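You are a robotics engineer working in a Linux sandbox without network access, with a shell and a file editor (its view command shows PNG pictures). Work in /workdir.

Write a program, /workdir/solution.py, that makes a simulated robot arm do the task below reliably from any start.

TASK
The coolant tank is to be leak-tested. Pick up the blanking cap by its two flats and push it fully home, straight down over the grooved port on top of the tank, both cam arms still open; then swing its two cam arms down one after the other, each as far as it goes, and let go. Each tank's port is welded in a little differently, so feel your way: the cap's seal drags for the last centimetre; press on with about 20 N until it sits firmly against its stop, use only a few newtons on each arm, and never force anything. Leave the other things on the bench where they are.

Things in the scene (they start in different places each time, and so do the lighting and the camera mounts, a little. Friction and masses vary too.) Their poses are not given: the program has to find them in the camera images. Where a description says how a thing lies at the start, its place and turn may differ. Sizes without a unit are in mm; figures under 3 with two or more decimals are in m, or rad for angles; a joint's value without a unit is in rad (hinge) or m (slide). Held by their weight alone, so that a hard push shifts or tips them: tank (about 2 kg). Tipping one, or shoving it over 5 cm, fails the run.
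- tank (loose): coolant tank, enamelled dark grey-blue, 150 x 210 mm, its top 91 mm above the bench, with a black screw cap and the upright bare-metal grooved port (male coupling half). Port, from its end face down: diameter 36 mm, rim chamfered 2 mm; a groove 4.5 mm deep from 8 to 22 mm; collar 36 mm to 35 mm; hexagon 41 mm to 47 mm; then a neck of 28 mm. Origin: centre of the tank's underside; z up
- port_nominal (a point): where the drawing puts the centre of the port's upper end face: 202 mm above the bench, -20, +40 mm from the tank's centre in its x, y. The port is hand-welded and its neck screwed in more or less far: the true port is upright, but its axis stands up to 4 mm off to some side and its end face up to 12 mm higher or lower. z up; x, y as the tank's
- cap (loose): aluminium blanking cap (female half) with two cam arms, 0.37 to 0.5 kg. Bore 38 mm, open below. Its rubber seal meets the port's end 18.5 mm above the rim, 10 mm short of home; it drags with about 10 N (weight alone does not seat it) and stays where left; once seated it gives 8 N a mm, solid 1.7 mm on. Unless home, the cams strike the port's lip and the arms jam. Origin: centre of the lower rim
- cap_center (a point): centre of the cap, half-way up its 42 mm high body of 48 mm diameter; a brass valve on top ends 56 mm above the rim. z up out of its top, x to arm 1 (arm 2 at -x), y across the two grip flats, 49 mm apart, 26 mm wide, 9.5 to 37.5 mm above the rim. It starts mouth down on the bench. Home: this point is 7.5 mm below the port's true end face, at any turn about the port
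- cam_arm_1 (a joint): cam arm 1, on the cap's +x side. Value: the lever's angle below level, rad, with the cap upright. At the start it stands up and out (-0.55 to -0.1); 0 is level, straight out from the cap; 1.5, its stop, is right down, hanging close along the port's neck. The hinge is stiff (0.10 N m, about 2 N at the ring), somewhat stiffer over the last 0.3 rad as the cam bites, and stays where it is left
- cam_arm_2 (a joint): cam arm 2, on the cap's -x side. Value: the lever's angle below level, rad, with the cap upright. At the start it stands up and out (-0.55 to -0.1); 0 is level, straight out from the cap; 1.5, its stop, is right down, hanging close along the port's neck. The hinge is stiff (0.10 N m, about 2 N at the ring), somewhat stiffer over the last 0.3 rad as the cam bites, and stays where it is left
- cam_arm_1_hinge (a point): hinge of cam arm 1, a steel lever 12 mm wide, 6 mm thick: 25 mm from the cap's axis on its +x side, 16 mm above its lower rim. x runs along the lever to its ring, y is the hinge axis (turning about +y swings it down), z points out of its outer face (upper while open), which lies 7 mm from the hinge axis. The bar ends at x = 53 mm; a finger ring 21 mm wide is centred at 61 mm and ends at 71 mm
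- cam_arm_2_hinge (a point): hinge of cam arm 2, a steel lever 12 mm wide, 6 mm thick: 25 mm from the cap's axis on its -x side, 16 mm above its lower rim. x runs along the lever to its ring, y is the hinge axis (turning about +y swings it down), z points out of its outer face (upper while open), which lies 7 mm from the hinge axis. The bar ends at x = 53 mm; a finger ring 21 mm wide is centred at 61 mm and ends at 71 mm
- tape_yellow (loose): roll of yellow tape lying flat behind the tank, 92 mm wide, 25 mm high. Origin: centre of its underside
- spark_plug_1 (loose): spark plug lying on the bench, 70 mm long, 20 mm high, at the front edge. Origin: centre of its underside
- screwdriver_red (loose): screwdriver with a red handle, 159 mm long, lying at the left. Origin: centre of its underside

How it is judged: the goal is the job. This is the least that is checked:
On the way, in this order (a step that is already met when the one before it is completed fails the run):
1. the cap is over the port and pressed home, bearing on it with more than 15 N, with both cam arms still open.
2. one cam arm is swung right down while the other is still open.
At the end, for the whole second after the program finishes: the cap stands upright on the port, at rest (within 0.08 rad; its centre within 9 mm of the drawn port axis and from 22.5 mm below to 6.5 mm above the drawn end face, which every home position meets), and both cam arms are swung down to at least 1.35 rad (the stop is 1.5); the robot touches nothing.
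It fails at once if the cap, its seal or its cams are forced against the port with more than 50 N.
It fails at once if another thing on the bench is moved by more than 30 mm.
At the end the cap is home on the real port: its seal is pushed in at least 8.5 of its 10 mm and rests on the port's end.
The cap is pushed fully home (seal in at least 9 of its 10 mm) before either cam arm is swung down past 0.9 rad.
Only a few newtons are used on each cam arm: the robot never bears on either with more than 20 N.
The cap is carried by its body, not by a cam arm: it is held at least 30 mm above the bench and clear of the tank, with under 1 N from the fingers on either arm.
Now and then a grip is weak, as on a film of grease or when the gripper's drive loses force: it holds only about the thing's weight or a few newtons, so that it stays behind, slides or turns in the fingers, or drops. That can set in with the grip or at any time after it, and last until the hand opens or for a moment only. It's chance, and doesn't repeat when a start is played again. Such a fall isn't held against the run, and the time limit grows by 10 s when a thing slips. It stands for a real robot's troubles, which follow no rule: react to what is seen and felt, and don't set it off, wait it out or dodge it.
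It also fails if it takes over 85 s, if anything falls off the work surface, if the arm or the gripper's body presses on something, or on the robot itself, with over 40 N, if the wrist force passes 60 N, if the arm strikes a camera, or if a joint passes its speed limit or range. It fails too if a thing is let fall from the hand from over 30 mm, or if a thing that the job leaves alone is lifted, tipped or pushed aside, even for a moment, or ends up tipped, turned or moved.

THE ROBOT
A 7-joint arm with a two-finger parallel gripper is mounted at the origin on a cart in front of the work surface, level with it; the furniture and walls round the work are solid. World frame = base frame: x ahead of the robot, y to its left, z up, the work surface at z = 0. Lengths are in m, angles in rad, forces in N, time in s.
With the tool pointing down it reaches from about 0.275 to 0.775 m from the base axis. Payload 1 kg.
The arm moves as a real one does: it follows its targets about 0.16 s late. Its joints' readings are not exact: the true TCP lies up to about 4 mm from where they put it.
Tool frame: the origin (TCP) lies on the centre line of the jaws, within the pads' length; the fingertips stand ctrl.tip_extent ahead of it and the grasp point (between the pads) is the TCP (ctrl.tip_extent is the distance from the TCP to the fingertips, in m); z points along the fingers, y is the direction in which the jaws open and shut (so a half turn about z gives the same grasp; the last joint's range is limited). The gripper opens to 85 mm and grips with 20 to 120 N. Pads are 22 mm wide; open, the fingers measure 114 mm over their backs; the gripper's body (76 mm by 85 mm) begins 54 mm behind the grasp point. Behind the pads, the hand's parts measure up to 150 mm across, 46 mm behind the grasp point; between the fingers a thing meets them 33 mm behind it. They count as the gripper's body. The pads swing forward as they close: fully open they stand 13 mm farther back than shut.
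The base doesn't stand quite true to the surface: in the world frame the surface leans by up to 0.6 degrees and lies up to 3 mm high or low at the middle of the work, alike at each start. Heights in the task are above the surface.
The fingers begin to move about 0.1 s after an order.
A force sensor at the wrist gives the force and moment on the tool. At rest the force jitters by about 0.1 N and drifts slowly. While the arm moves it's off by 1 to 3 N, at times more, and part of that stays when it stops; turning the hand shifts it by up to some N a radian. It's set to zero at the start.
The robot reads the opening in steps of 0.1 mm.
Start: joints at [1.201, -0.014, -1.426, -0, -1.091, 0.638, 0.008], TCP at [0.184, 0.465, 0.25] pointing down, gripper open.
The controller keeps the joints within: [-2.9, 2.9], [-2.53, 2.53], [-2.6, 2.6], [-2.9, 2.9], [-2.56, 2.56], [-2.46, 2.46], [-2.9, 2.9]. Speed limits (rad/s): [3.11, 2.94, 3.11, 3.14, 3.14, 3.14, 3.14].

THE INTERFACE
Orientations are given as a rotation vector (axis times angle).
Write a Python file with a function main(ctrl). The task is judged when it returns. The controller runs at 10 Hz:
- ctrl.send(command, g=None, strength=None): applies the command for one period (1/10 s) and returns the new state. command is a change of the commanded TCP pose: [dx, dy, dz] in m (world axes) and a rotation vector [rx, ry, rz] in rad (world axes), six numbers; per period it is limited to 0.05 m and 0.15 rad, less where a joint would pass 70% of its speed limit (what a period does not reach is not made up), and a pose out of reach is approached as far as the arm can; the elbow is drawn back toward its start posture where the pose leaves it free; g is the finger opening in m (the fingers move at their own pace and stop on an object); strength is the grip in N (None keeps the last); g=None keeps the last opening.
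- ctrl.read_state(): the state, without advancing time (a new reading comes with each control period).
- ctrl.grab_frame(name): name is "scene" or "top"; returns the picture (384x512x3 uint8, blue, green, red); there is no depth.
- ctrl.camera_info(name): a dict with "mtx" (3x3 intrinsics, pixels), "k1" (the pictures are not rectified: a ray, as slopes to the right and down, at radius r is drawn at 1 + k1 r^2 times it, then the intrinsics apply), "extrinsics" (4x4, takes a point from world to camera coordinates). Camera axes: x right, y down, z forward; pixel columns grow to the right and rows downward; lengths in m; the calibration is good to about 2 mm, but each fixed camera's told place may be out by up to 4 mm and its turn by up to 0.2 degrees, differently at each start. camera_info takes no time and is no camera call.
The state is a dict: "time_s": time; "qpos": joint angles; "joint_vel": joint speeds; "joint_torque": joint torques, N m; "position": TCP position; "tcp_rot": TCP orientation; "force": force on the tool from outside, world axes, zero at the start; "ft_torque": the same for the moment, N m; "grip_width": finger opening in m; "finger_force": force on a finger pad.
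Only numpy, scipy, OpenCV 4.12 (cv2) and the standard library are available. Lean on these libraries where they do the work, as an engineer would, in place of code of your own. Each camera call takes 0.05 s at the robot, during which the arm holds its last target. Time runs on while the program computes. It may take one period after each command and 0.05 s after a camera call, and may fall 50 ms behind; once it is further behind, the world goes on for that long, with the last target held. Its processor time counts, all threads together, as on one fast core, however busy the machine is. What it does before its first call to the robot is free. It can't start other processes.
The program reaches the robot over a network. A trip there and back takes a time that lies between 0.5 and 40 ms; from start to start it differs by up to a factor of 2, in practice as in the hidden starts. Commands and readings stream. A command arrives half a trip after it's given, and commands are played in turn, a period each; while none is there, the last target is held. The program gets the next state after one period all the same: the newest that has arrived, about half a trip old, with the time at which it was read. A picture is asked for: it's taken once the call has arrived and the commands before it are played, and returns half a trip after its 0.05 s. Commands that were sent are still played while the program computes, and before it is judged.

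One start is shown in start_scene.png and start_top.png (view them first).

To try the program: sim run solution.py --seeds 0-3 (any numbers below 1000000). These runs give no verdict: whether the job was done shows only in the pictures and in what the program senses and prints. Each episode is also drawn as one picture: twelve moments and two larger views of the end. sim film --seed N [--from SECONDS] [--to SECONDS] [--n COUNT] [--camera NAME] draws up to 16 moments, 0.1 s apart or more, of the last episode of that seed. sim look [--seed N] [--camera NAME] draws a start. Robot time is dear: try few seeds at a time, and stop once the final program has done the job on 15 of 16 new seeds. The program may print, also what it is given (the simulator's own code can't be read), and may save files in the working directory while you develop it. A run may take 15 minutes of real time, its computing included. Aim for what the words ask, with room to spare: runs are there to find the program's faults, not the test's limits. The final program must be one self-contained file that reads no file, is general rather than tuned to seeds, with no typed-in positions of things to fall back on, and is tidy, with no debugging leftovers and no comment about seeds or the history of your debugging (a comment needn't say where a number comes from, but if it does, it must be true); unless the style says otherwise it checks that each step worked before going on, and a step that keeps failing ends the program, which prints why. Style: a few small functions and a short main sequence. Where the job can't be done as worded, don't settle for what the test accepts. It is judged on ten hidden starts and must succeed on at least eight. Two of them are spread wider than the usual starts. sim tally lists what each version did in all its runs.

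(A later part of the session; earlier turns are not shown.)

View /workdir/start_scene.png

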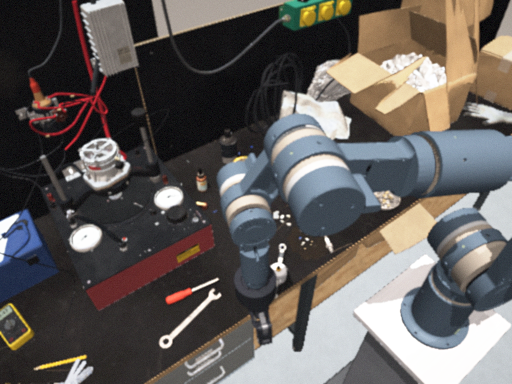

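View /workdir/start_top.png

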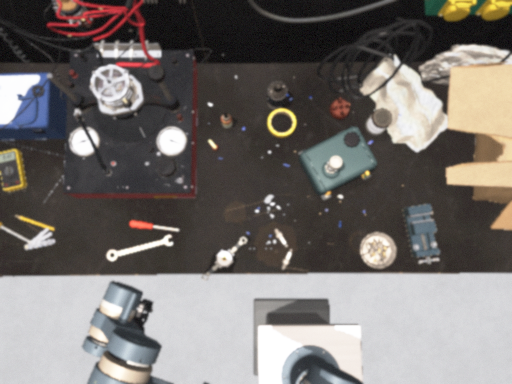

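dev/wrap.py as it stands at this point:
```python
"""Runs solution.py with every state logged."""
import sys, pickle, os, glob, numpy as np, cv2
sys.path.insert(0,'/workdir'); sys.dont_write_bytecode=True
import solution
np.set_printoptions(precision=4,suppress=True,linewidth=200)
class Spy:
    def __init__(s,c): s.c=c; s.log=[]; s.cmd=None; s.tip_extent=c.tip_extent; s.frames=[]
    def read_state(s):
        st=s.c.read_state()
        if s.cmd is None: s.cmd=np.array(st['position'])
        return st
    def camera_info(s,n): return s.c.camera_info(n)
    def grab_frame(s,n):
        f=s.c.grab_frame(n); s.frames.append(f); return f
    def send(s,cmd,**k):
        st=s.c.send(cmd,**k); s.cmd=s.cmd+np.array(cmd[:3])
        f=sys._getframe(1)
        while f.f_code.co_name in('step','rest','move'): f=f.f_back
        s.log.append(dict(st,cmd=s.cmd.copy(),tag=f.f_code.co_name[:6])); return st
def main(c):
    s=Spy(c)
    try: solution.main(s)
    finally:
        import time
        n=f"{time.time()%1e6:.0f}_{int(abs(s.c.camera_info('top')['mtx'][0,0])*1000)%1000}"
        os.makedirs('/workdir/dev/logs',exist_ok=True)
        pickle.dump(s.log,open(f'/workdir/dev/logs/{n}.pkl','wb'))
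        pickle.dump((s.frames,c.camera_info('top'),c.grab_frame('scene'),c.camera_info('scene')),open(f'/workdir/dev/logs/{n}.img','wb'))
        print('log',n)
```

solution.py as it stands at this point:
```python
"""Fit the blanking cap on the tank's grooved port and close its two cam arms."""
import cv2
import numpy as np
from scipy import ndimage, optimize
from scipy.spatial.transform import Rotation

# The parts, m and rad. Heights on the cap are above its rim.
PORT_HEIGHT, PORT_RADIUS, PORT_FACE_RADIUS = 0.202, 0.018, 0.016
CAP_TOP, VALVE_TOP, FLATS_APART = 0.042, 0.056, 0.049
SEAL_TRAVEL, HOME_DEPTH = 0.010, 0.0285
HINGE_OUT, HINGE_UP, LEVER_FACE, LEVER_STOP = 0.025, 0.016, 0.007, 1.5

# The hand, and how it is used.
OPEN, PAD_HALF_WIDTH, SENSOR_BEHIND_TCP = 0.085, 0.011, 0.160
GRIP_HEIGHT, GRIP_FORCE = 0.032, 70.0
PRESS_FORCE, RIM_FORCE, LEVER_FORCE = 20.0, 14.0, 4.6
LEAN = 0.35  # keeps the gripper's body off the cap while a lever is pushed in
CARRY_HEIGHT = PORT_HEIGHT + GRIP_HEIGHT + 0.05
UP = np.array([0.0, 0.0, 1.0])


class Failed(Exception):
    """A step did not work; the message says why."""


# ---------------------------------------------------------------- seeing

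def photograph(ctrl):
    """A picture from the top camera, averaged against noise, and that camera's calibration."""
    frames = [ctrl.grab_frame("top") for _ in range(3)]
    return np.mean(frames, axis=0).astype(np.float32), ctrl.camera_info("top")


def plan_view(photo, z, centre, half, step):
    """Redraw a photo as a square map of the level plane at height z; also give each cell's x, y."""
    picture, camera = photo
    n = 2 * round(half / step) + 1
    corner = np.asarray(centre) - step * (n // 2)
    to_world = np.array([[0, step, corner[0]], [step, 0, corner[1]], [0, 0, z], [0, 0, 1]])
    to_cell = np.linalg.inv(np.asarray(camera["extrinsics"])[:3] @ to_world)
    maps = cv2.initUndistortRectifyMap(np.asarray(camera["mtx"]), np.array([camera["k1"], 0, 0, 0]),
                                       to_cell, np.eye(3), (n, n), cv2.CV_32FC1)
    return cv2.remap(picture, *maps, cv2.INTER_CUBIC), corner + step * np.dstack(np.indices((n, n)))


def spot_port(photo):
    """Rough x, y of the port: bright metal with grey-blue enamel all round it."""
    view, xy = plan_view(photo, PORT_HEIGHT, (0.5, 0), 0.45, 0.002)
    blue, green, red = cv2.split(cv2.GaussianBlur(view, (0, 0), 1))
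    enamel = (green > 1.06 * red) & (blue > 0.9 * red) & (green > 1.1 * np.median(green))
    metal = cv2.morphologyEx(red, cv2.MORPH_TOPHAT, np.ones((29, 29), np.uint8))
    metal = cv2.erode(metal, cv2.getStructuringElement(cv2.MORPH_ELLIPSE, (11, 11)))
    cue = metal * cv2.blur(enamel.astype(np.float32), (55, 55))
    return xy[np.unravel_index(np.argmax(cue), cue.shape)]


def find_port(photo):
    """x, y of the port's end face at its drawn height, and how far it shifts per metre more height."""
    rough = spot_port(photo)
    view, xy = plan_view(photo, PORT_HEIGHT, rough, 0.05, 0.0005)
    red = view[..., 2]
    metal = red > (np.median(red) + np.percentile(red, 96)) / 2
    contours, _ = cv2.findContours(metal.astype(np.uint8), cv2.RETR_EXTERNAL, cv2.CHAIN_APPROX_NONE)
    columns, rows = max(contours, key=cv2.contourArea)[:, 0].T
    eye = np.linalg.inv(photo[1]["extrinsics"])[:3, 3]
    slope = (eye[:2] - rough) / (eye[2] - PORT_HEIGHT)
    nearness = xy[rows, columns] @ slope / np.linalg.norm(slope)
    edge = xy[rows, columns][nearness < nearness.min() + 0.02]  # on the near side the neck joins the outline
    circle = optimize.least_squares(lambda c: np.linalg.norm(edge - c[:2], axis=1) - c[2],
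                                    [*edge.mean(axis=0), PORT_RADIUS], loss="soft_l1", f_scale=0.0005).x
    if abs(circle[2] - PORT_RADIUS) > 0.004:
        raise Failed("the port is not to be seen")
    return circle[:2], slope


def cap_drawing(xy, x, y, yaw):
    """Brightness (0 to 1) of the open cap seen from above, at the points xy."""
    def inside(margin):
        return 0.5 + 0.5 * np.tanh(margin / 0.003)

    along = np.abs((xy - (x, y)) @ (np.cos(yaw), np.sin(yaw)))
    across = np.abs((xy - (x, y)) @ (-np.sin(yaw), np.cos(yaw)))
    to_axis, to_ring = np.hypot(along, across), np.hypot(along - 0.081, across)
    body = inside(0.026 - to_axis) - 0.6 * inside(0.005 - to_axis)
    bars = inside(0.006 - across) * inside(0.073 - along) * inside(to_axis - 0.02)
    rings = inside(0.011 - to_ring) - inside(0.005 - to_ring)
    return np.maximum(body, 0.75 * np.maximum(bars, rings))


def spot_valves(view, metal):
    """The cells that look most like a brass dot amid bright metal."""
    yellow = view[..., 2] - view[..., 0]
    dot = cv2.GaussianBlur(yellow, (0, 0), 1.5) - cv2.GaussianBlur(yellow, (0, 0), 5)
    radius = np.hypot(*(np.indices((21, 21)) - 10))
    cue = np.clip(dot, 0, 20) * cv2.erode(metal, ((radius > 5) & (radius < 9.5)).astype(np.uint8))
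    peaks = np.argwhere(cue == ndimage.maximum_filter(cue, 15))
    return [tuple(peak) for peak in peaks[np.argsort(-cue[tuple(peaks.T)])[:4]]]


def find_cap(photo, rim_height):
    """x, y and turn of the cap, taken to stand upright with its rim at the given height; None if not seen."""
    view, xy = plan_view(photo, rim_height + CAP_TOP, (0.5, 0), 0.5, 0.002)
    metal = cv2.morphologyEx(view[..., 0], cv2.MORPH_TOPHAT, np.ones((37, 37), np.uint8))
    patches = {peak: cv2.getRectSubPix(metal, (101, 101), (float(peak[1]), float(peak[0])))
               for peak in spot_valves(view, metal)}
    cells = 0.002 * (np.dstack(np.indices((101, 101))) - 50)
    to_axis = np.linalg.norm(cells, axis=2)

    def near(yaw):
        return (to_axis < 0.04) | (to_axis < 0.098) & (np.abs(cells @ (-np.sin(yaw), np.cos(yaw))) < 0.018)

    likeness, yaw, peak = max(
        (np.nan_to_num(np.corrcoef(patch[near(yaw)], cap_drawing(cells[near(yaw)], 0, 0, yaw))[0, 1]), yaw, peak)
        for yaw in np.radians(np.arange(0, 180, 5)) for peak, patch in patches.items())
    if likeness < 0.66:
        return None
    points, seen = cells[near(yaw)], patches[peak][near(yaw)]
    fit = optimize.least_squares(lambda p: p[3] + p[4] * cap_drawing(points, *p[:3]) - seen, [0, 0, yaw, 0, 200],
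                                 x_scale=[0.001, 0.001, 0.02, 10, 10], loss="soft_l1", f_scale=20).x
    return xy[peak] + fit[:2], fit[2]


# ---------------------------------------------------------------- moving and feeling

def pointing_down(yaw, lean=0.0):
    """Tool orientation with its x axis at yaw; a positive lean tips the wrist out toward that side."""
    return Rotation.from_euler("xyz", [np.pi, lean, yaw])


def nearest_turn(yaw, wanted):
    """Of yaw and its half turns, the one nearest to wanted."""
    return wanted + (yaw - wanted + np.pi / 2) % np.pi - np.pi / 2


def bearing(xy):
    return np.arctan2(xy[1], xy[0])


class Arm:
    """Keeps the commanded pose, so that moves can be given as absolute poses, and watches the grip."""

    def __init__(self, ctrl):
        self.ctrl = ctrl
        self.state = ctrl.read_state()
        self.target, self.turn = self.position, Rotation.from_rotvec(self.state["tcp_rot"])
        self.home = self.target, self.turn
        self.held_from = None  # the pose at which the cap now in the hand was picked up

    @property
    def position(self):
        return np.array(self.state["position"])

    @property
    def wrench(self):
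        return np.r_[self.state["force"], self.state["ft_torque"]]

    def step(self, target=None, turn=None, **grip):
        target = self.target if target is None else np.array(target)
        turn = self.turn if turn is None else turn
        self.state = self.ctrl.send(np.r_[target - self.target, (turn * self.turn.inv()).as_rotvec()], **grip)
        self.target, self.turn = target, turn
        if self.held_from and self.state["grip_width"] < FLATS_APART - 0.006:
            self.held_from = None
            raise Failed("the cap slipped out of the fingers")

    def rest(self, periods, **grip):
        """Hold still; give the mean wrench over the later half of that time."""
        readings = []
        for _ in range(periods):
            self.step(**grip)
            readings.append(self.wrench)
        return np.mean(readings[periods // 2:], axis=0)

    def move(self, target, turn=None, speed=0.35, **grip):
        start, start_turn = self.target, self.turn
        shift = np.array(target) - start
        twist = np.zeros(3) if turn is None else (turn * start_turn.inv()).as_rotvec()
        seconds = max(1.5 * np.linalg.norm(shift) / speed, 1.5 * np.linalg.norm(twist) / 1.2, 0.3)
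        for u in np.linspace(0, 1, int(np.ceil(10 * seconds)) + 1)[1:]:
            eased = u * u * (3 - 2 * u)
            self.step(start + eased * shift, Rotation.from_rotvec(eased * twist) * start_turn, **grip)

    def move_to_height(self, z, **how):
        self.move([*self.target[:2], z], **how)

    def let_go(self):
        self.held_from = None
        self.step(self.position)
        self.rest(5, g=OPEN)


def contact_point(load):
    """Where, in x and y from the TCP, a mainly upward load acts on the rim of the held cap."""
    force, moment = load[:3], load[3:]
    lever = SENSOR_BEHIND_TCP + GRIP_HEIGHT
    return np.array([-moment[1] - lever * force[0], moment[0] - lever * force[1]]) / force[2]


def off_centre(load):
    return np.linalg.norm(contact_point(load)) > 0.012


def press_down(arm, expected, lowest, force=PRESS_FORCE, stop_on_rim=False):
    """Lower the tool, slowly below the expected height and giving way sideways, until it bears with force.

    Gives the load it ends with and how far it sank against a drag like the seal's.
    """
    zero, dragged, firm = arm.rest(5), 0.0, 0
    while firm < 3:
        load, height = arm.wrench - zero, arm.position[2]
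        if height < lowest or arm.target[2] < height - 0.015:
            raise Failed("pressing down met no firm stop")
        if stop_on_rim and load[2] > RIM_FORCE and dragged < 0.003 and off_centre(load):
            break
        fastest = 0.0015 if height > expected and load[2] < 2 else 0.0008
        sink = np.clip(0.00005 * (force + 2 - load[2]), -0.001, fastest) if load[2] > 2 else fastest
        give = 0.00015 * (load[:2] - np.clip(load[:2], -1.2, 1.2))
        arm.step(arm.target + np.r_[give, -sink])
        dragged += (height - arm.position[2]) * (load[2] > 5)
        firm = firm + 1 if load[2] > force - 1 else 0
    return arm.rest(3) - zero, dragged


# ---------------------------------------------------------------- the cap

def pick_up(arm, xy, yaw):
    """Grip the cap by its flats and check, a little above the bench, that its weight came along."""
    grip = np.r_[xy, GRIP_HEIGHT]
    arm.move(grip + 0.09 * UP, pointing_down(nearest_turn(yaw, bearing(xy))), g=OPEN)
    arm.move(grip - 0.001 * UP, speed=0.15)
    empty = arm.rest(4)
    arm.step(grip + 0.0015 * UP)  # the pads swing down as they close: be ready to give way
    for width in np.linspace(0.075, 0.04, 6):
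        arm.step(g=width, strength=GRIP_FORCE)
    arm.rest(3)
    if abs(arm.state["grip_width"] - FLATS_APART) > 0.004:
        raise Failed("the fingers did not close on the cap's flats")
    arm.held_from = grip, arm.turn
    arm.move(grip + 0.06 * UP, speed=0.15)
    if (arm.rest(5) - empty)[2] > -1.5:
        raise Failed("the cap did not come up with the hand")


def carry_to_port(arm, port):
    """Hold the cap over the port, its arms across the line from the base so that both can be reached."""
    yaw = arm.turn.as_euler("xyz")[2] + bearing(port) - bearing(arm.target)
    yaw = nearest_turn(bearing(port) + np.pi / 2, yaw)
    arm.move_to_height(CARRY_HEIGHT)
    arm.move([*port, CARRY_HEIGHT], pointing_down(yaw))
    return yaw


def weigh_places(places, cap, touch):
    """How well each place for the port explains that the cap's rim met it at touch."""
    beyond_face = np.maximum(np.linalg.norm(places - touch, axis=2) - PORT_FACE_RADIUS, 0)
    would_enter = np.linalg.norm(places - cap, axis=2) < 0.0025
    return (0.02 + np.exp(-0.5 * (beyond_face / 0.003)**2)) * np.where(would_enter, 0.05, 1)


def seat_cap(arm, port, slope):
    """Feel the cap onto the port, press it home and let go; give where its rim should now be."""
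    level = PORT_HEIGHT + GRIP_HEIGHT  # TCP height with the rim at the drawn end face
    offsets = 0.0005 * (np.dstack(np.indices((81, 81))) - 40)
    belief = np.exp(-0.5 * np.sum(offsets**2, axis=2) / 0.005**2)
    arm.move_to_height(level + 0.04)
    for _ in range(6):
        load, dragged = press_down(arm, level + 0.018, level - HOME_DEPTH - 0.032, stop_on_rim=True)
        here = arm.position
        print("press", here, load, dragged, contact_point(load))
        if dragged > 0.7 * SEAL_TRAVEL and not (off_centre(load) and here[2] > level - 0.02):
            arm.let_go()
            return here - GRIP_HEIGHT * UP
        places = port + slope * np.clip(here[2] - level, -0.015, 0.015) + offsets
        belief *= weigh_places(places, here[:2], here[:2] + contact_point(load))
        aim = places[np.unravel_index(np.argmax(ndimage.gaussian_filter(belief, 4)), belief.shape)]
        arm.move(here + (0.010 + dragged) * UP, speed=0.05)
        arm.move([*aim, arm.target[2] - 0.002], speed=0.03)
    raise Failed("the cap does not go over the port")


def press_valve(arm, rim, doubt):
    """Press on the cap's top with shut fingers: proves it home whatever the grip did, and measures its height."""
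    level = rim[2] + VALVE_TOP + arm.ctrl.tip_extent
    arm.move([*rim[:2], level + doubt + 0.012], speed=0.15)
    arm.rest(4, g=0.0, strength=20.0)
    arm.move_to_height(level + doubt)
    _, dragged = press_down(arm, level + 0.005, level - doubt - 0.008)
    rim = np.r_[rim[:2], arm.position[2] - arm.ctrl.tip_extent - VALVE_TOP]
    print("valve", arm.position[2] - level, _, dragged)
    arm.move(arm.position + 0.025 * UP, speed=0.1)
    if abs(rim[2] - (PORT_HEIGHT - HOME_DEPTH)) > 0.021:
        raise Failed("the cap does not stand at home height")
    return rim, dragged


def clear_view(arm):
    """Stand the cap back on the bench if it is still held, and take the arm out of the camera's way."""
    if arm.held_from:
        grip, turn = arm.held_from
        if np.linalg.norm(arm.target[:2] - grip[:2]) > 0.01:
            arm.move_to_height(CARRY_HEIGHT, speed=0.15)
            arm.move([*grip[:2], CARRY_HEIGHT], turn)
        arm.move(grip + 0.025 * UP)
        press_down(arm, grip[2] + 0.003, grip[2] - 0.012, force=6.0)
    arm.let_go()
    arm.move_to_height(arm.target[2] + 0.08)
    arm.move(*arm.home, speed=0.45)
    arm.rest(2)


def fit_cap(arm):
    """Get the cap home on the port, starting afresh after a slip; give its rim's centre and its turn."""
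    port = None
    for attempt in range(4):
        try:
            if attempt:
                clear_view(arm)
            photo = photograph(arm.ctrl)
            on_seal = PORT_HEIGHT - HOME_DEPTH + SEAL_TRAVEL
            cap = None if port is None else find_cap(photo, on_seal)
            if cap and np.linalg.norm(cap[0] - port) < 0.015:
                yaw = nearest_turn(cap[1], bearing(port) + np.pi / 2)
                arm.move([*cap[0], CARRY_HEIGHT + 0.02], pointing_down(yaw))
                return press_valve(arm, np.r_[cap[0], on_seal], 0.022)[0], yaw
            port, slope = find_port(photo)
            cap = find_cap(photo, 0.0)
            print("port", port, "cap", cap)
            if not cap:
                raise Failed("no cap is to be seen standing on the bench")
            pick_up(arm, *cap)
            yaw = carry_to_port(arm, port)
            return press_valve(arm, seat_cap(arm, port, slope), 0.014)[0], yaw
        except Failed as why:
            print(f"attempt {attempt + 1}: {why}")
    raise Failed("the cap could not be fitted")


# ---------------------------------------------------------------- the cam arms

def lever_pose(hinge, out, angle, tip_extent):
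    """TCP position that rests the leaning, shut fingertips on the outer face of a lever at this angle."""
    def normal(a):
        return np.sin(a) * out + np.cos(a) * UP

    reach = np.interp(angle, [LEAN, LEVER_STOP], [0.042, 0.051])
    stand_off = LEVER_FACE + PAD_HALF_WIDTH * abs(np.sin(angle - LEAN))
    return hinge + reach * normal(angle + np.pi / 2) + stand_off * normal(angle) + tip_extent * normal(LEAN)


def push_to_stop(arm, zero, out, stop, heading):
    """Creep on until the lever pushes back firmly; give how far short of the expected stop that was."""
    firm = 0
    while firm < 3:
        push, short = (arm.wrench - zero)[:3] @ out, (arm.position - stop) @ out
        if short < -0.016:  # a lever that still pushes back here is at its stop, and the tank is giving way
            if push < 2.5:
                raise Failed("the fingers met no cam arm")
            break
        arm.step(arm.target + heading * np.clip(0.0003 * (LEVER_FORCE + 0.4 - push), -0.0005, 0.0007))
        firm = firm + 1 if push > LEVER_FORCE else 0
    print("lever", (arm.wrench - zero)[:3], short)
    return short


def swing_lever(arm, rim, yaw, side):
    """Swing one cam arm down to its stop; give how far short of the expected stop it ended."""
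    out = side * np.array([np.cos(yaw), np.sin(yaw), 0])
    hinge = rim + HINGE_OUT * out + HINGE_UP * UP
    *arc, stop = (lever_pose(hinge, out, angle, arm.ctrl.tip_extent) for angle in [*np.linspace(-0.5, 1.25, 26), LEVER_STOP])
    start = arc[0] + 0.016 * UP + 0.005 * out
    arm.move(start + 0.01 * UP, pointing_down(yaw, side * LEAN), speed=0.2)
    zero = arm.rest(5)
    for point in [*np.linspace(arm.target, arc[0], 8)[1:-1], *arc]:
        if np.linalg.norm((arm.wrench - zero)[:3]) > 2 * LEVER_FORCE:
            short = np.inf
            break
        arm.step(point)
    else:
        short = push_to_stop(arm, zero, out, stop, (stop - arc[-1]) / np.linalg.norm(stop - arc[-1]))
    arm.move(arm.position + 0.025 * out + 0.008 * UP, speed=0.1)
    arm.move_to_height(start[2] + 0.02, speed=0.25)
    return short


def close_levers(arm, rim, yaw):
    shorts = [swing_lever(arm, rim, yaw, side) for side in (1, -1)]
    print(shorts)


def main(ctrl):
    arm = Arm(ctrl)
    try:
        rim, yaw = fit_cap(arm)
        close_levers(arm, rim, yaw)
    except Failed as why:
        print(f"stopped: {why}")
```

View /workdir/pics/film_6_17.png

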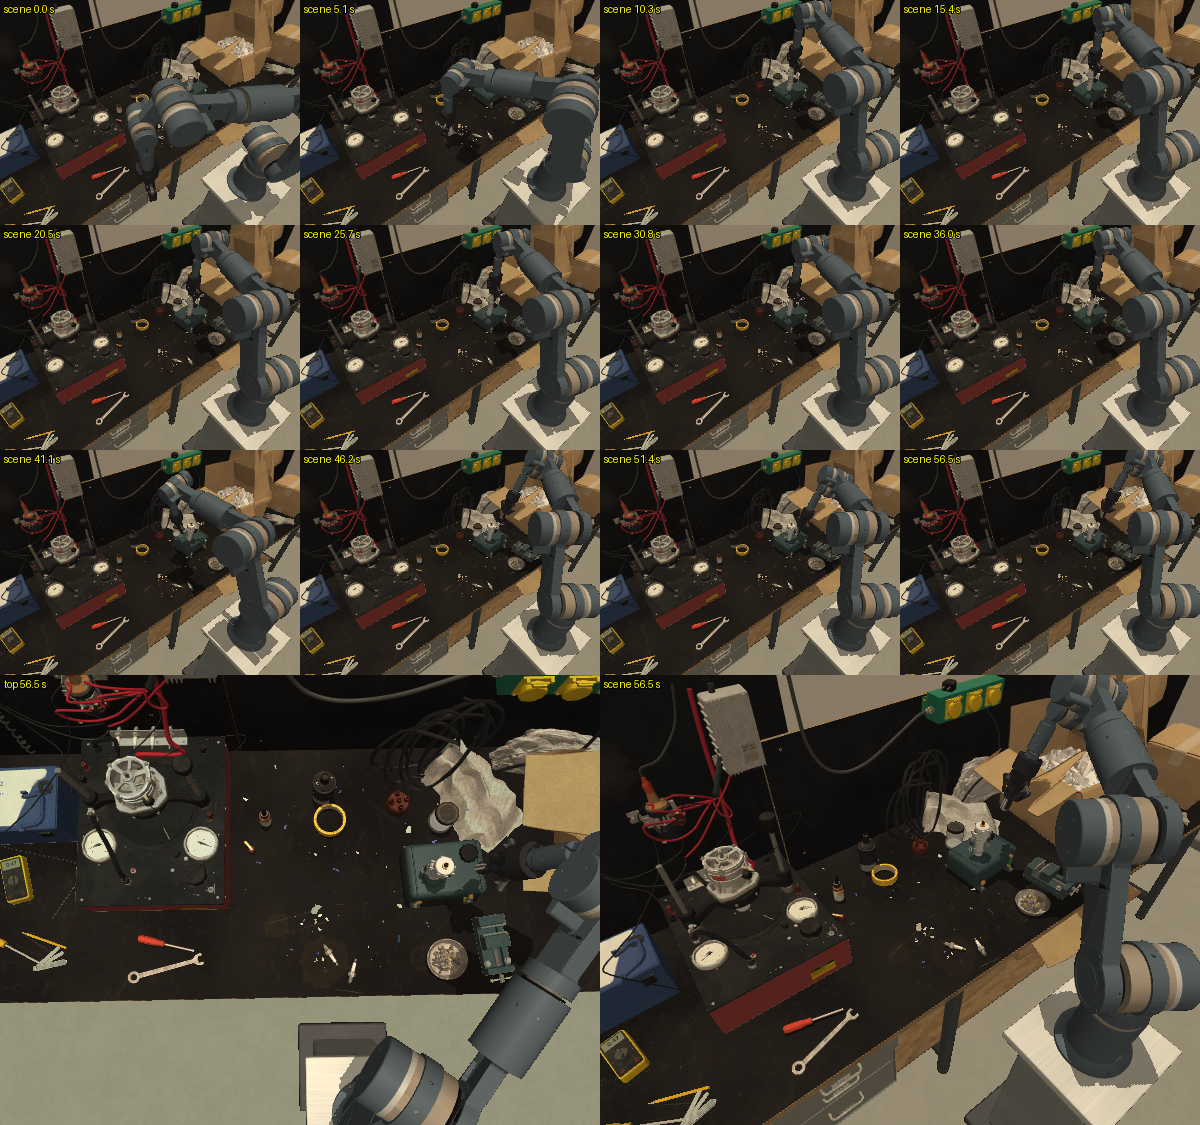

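```bash
cd /workdir; python3 - <<'E'
s=open('solution.py').read()
s=s.replace("0.011, 0.160","0.011, 0.172")
s=s.replace("PRESS_FORCE, RIM_FORCE, LEVER_FORCE = 20.0, 14.0, 4.6","PRESS_FORCE, GLIDE_FORCE = 20.0, 8.0\nLEVER_FORCE, LEVER_FORCE_LIMIT = 4.2, 7.0\nLEVER_PLAY = 0.005  # how far the fingers and the cap give before a lever's stop is felt")
s=s.replace("PORT_HEIGHT, PORT_RADIUS, PORT_FACE_RADIUS = 0.202, 0.018, 0.016","PORT_HEIGHT, PORT_RADIUS = 0.202, 0.018")
s=s.replace('''"""x, y of the port's end face at its drawn height, and how far it shifts per metre more height."""''','''"""x, y of the port's end face, taken to be at its drawn height."""''')
s=s.replace('''    eye = np.linalg.inv(photo[1]["extrinsics"])[:3, 3]
    slope = (eye[:2] - rough) / (eye[2] - PORT_HEIGHT)
    nearness = xy[rows, columns] @ slope / np.linalg.norm(slope)
''','''    nearness = xy[rows, columns] @ unit(np.linalg.inv(photo[1]["extrinsics"])[:2, 3] - rough)
''')
s=s.replace("return circle[:2], slope","return circle[:2]")
s=s.replace('''# ---------------------------------------------------------------- seeing
''','''def unit(vector):
    return vector / np.linalg.norm(vector)


# ---------------------------------------------------------------- seeing
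''')
s=s.replace('''    def step(self, target=None''','''    @property
    def across(self):
        """The level direction along the pads, square to the way the jaws shut."""
        return unit(self.turn.apply([1, 0, 0])[:2])

    def step(self, target=None''')
i=s.index('def contact_point'); j=s.index('def press_valve')
s=s[:i]+'''def contact_point(load):
    """Where, in x and y from the TCP, a mainly upward load acts on the rim of the held cap."""
    force, moment = load[:3], load[3:]
    lever = SENSOR_BEHIND_TCP + GRIP_HEIGHT
    return np.array([-moment[1] - lever * force[0], moment[0] - lever * force[1]]) / force[2]


def press_step(load, force):
    """One period's shift of the target: down toward bearing with force, and aside from a sideways push."""
    sink = np.clip(0.00005 * (force - load[2]), -0.001, 0.0008)
    sideways = max(np.linalg.norm(load[:2]) - 1.0 - 0.3 * max(load[2], 0), 0)  # less what friction explains
    return np.r_[0.0002 * min(sideways, 4) * unit(load[:2] + 1e-9), -sink]


def touch_down(arm, expected, lowest):
    """Lower the tool until it touches, slowly below the expected height; give the unloaded wrench."""
    zero = arm.rest(5)
    while np.linalg.norm((arm.wrench - zero)[:3]) < 2.5:
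        if arm.target[2] < lowest:
            raise Failed("met nothing on the way down")
        arm.step(arm.target - (0.0015 if arm.position[2] > expected else 0.0007) * UP)
    return zero


def press_down(arm, zero, lowest):
    """Press on until the tool bears with PRESS_FORCE and sinks no further; give the load it ends with."""
    heights = []
    while len(heights) < 4 or heights[-4] - heights[-1] > 0.0003:
        if arm.target[2] < lowest:
            raise Failed("pressing down met no firm stop")
        load = arm.wrench - zero
        heights = heights + [arm.position[2]] if load[2] > PRESS_FORCE - 2 else []
        arm.step(arm.target + press_step(load, PRESS_FORCE + 1))
    return arm.wrench - zero


# ---------------------------------------------------------------- the cap

def close_on_flats(arm, grip):
    """Shut the fingers softly on the cap, once more if the grip comes out wrong; give the empty hand's wrench."""
    for _ in range(2):
        arm.move(grip - 0.001 * UP, speed=0.15, g=OPEN)
        empty = arm.rest(4)
        arm.step(grip + 0.0015 * UP)  # the pads swing down as they close: be ready to give way
        for width in np.linspace(0.075, 0.04, 6):
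            arm.step(g=width, strength=GRIP_FORCE)
        arm.rest(3)
        if abs(arm.state["grip_width"] - FLATS_APART) < 0.004 and arm.state["finger_force"] > GRIP_FORCE / 2:
            return empty
    raise Failed("the fingers get no firm hold of the cap's flats")


def pick_up(arm, xy, yaw):
    """Lift the cap by its flats and weigh it; give how far along the pads its axis is from the TCP."""
    grip = np.r_[xy, GRIP_HEIGHT]
    arm.move(grip + 0.09 * UP, pointing_down(nearest_turn(yaw, bearing(xy))), g=OPEN)
    empty = close_on_flats(arm, grip)
    arm.held_from = grip, arm.turn
    arm.move(grip + 0.06 * UP, speed=0.15)
    weight = arm.rest(9) - empty
    print("weight", weight)
    if weight[2] > -1.5:
        raise Failed("the cap did not come up with the hand")
    return np.clip(np.array([weight[4], -weight[3]]) @ arm.across / CAP_WEIGHT, -0.01, 0.01)


def carry_to_port(arm, port, offset):
    """Hold the cap over the port, its arms across the line from the base so that both can be reached."""
    port = port + offset * arm.across  # the camera misplaced the cap by this much, and the port likewise
    yaw = arm.turn.as_euler("xyz")[2] + bearing(port) - bearing(arm.target)
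    yaw = nearest_turn(bearing(port) + np.pi / 2, yaw)
    arm.move_to_height(CARRY_HEIGHT)
    arm.move([*(port - offset * np.array([np.cos(yaw), np.sin(yaw)])), CARRY_HEIGHT - 0.005], pointing_down(yaw))
    return yaw


def glide_in(arm, zero, axis):
    """While the cap rides on the port's end, slide it lightly toward the point of contact until it sinks."""
    start, smooth = arm.position, arm.wrench - zero
    for n in range(120):
        load = arm.wrench - zero
        smooth = (smooth + load) / 2
        if arm.position[2] < start[2] - 0.004:
            arm.step([*arm.position[:2], arm.target[2]])
            print("glide", n, arm.position - start)
            return
        if np.linalg.norm(arm.position - start) > 0.025:
            break
        shift = press_step(load, GLIDE_FORCE)
        if smooth[2] > 4:
            touch = contact_point(smooth) - axis
            if np.linalg.norm(touch) > PORT_RADIUS / 2:
                shift[:2] += 0.0004 * unit(touch)
            else:
                shift = press_step(load, PRESS_FORCE)
        arm.step(arm.target + shift)
    raise Failed("the cap does not go over the port")


def seat_cap(arm, offset):
    """Feel the cap onto the port, press it home and let go; give where its rim should now be."""
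    level = PORT_HEIGHT + GRIP_HEIGHT  # TCP height with the rim at the drawn end face
    lowest, axis = level - HOME_DEPTH - 0.036, offset * arm.across
    zero = touch_down(arm, level + 0.018, lowest)
    for _ in range(2):
        top = arm.position[2]
        glide_in(arm, zero, axis)
        load = press_down(arm, zero, lowest)
        sunk, centred = top - arm.position[2], np.linalg.norm(contact_point(load) - axis) < 0.012
        print("press", arm.position, load, sunk, contact_point(load) - axis, offset)
        if sunk > 1.5 * SEAL_TRAVEL or (sunk > 0.7 * SEAL_TRAVEL and centred):
            rim = arm.position + np.r_[axis, -GRIP_HEIGHT]
            arm.let_go()
            return rim
    raise Failed("the cap does not go home")


'''+s[j:]
s=s.replace("SEAL_TRAVEL, HOME_DEPTH =","CAP_WEIGHT = 4.4  # N\nSEAL_TRAVEL, HOME_DEPTH =")
s=s.replace('''    _, dragged = press_down(arm, level + 0.005, level - doubt - 0.008)
''','''    lowest = level - doubt - 0.012
    _ = press_down(arm, touch_down(arm, level + 0.004, lowest), lowest)
''').replace('''level, _, dragged)''','''level, _)''').replace("    return rim, dragged","    return rim")
s=s.replace("press_down(arm, grip[2] + 0.003, grip[2] - 0.012, force=6.0)","touch_down(arm, grip[2] + 0.003, grip[2] - 0.02)")
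s=s.replace("0.022)[0], yaw","0.022), yaw").replace("port, slope = find_port(photo)","port = find_port(photo)")
s=s.replace('''            pick_up(arm, *cap)
            yaw = carry_to_port(arm, port)
            return press_valve(arm, seat_cap(arm, port, slope), 0.014)[0], yaw''','''            offset = pick_up(arm, *cap)
            yaw = carry_to_port(arm, port, offset)
            return press_valve(arm, seat_cap(arm, offset), 0.014), yaw''')
i=s.index('def push_to_stop'); j=s.index('def swing_lever')
s=s[:i]+'''def push_to_stop(arm, zero, out, stop, heading):
    """Creep on until the lever pushes back firmly; give how far short of the expected stop that was."""
    firm = 0
    while firm < 2:
        push, short = (arm.wrench - zero)[:3] @ out, (arm.position - stop) @ out + LEVER_PLAY
        if short < -0.01:  # a lever that still pushes back here is at its stop, and the tank is giving way
            if push < 2:
                raise Failed("the fingers met no cam arm")
            break
        force = LEVER_FORCE if short < 0.003 else LEVER_FORCE_LIMIT
        firm = firm + 1 if push > force else 0
        arm.step(arm.target + heading * np.clip(0.0003 * (force + 0.3 - push), -0.0005, 0.001 if short > 0.007 else 0.0006))
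    print("lever", (arm.wrench - zero)[:3], short)
    return short


'''+s[j:]
s=s.replace("> 2 * LEVER_FORCE:","> LEVER_FORCE_LIMIT + 2:").replace("(stop - arc[-1]) / np.linalg.norm(stop - arc[-1])","unit(stop - arc[-1])").replace("    print(shorts)\n","")
open('solution.py','w').write(s)
E
sim run dev/wrap.py --seeds 2,17,8
```

```text
seed 2: ran (42.63 s, 0.08 s of it while the program computed)
  peaks (forces smoothed over 0.04 s; joint_speed as a share of its limit): {'wrist_N': 20.89, 'joint_speed': 0.36}
  printed:
    port [ 0.6748 -0.0349] cap (array([0.3872, 0.3832]), np.float64(1.6958368255232585))
    weight [ 0.2801 -0.0211 -4.0732  0.0081  0.0022  0.0015]
    glide 20 [-0.0038 -0.0005 -0.0045]
    press [ 0.6714 -0.0349  0.2101] [-5.3208  3.7149 21.2583  0.473   0.9586  0.0083] 0.026438886366058095 [ 0.0061 -0.0115] -0.00189636003397297
    valve 0.0021644722545501316 [-4.8089  0.1724 20.6046  0.0546  0.9048  0.0034]
    lever [-0.3252  5.0983  5.8418] 0.0008306029358671968
    lever [-1.2018 -5.5661  4.8224] -0.0014513209495012926
    log 227111_711
seed 17: ran (45.55 s, 0.1 s of it while the program computed)
  peaks (forces smoothed over 0.04 s; joint_speed as a share of its limit): {'wrist_N': 22.15, 'joint_speed': 0.36}
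  printed:
    port [ 0.6219 -0.1844] cap (array([0.522 , 0.2222]), np.float64(0.5061433768601185))
    weight [-0.3238  0.3362 -5.0496 -0.0037  0.011  -0.0066]
    glide 33 [ 0.0022 -0.0067 -0.0062]
    press [ 0.6269 -0.1922  0.2021] [-6.4117  3.8724 21.0787  0.7693  1.0119  0.0145] 0.028744840650995612 [ 0.0133 -0.0035] 0.0025899295666711227
    valve 0.0011933004127889502 [-5.0716  1.2398 20.5977  0.3589  0.9323 -0.0031]
    lever [2.1485 3.8416 1.2457] 0.0023164208582000024
    lever [-2.0352 -5.1735  4.422 ] -0.0017926110571795913
    log 227111_711
seed 8: ran (90.05 s, 0.42 s of it while the program computed)
  peaks (forces smoothed over 0.04 s; joint_speed as a share of its limit): {'wrist_N': 24.35, 'joint_speed': 0.35}
  printed:
    port [ 0.5032 -0.0757] cap (array([0.495 , 0.2419]), np.float64(2.9785230264363167))
    attempt 1: the cap slipped out of the fingers
    port [ 0.5032 -0.0757] cap (array([0.4921, 0.2393]), np.float64(2.9933496902948047))
    weight [ 0.0782 -0.1332 -3.7294  0.0161  0.0096  0.0033]
    attempt 2: the cap does not go over the port
    port [ 0.5031 -0.0752] cap (array([0.4922, 0.2368]), np.float64(2.998653857941405))
    weight [ 0.0966  0.0396 -3.7491  0.0011  0.0094 -0.0008]
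    glide 9 [ 0.0007  0.0015 -0.0046]
    press [ 0.5068 -0.0721  0.1983] [-4.6084  0.0465 22.9144  0.1361  0.8788 -0.0054] 0.026606460887340644 [0.003  0.0077] 0.0021612512689929814
    valve 0.0010666372644937971 [-4.7153  0.4641 24.06    0.1308  0.9674 -0.0111]
    lever [-1.6396 -5.4419  4.3417] -0.0008660679818111791
    lever [-0.4443  5.7286  6.0062] 0.00033345253362474566
    log 227169_711
seed 2 drawn, picture: /workdir/pics/film_9_2.png
seed 8 drawn, picture: /workdir/pics/film_9_8.png
seed 17 drawn, picture: /workdir/pics/film_9_17.png
3 run
```

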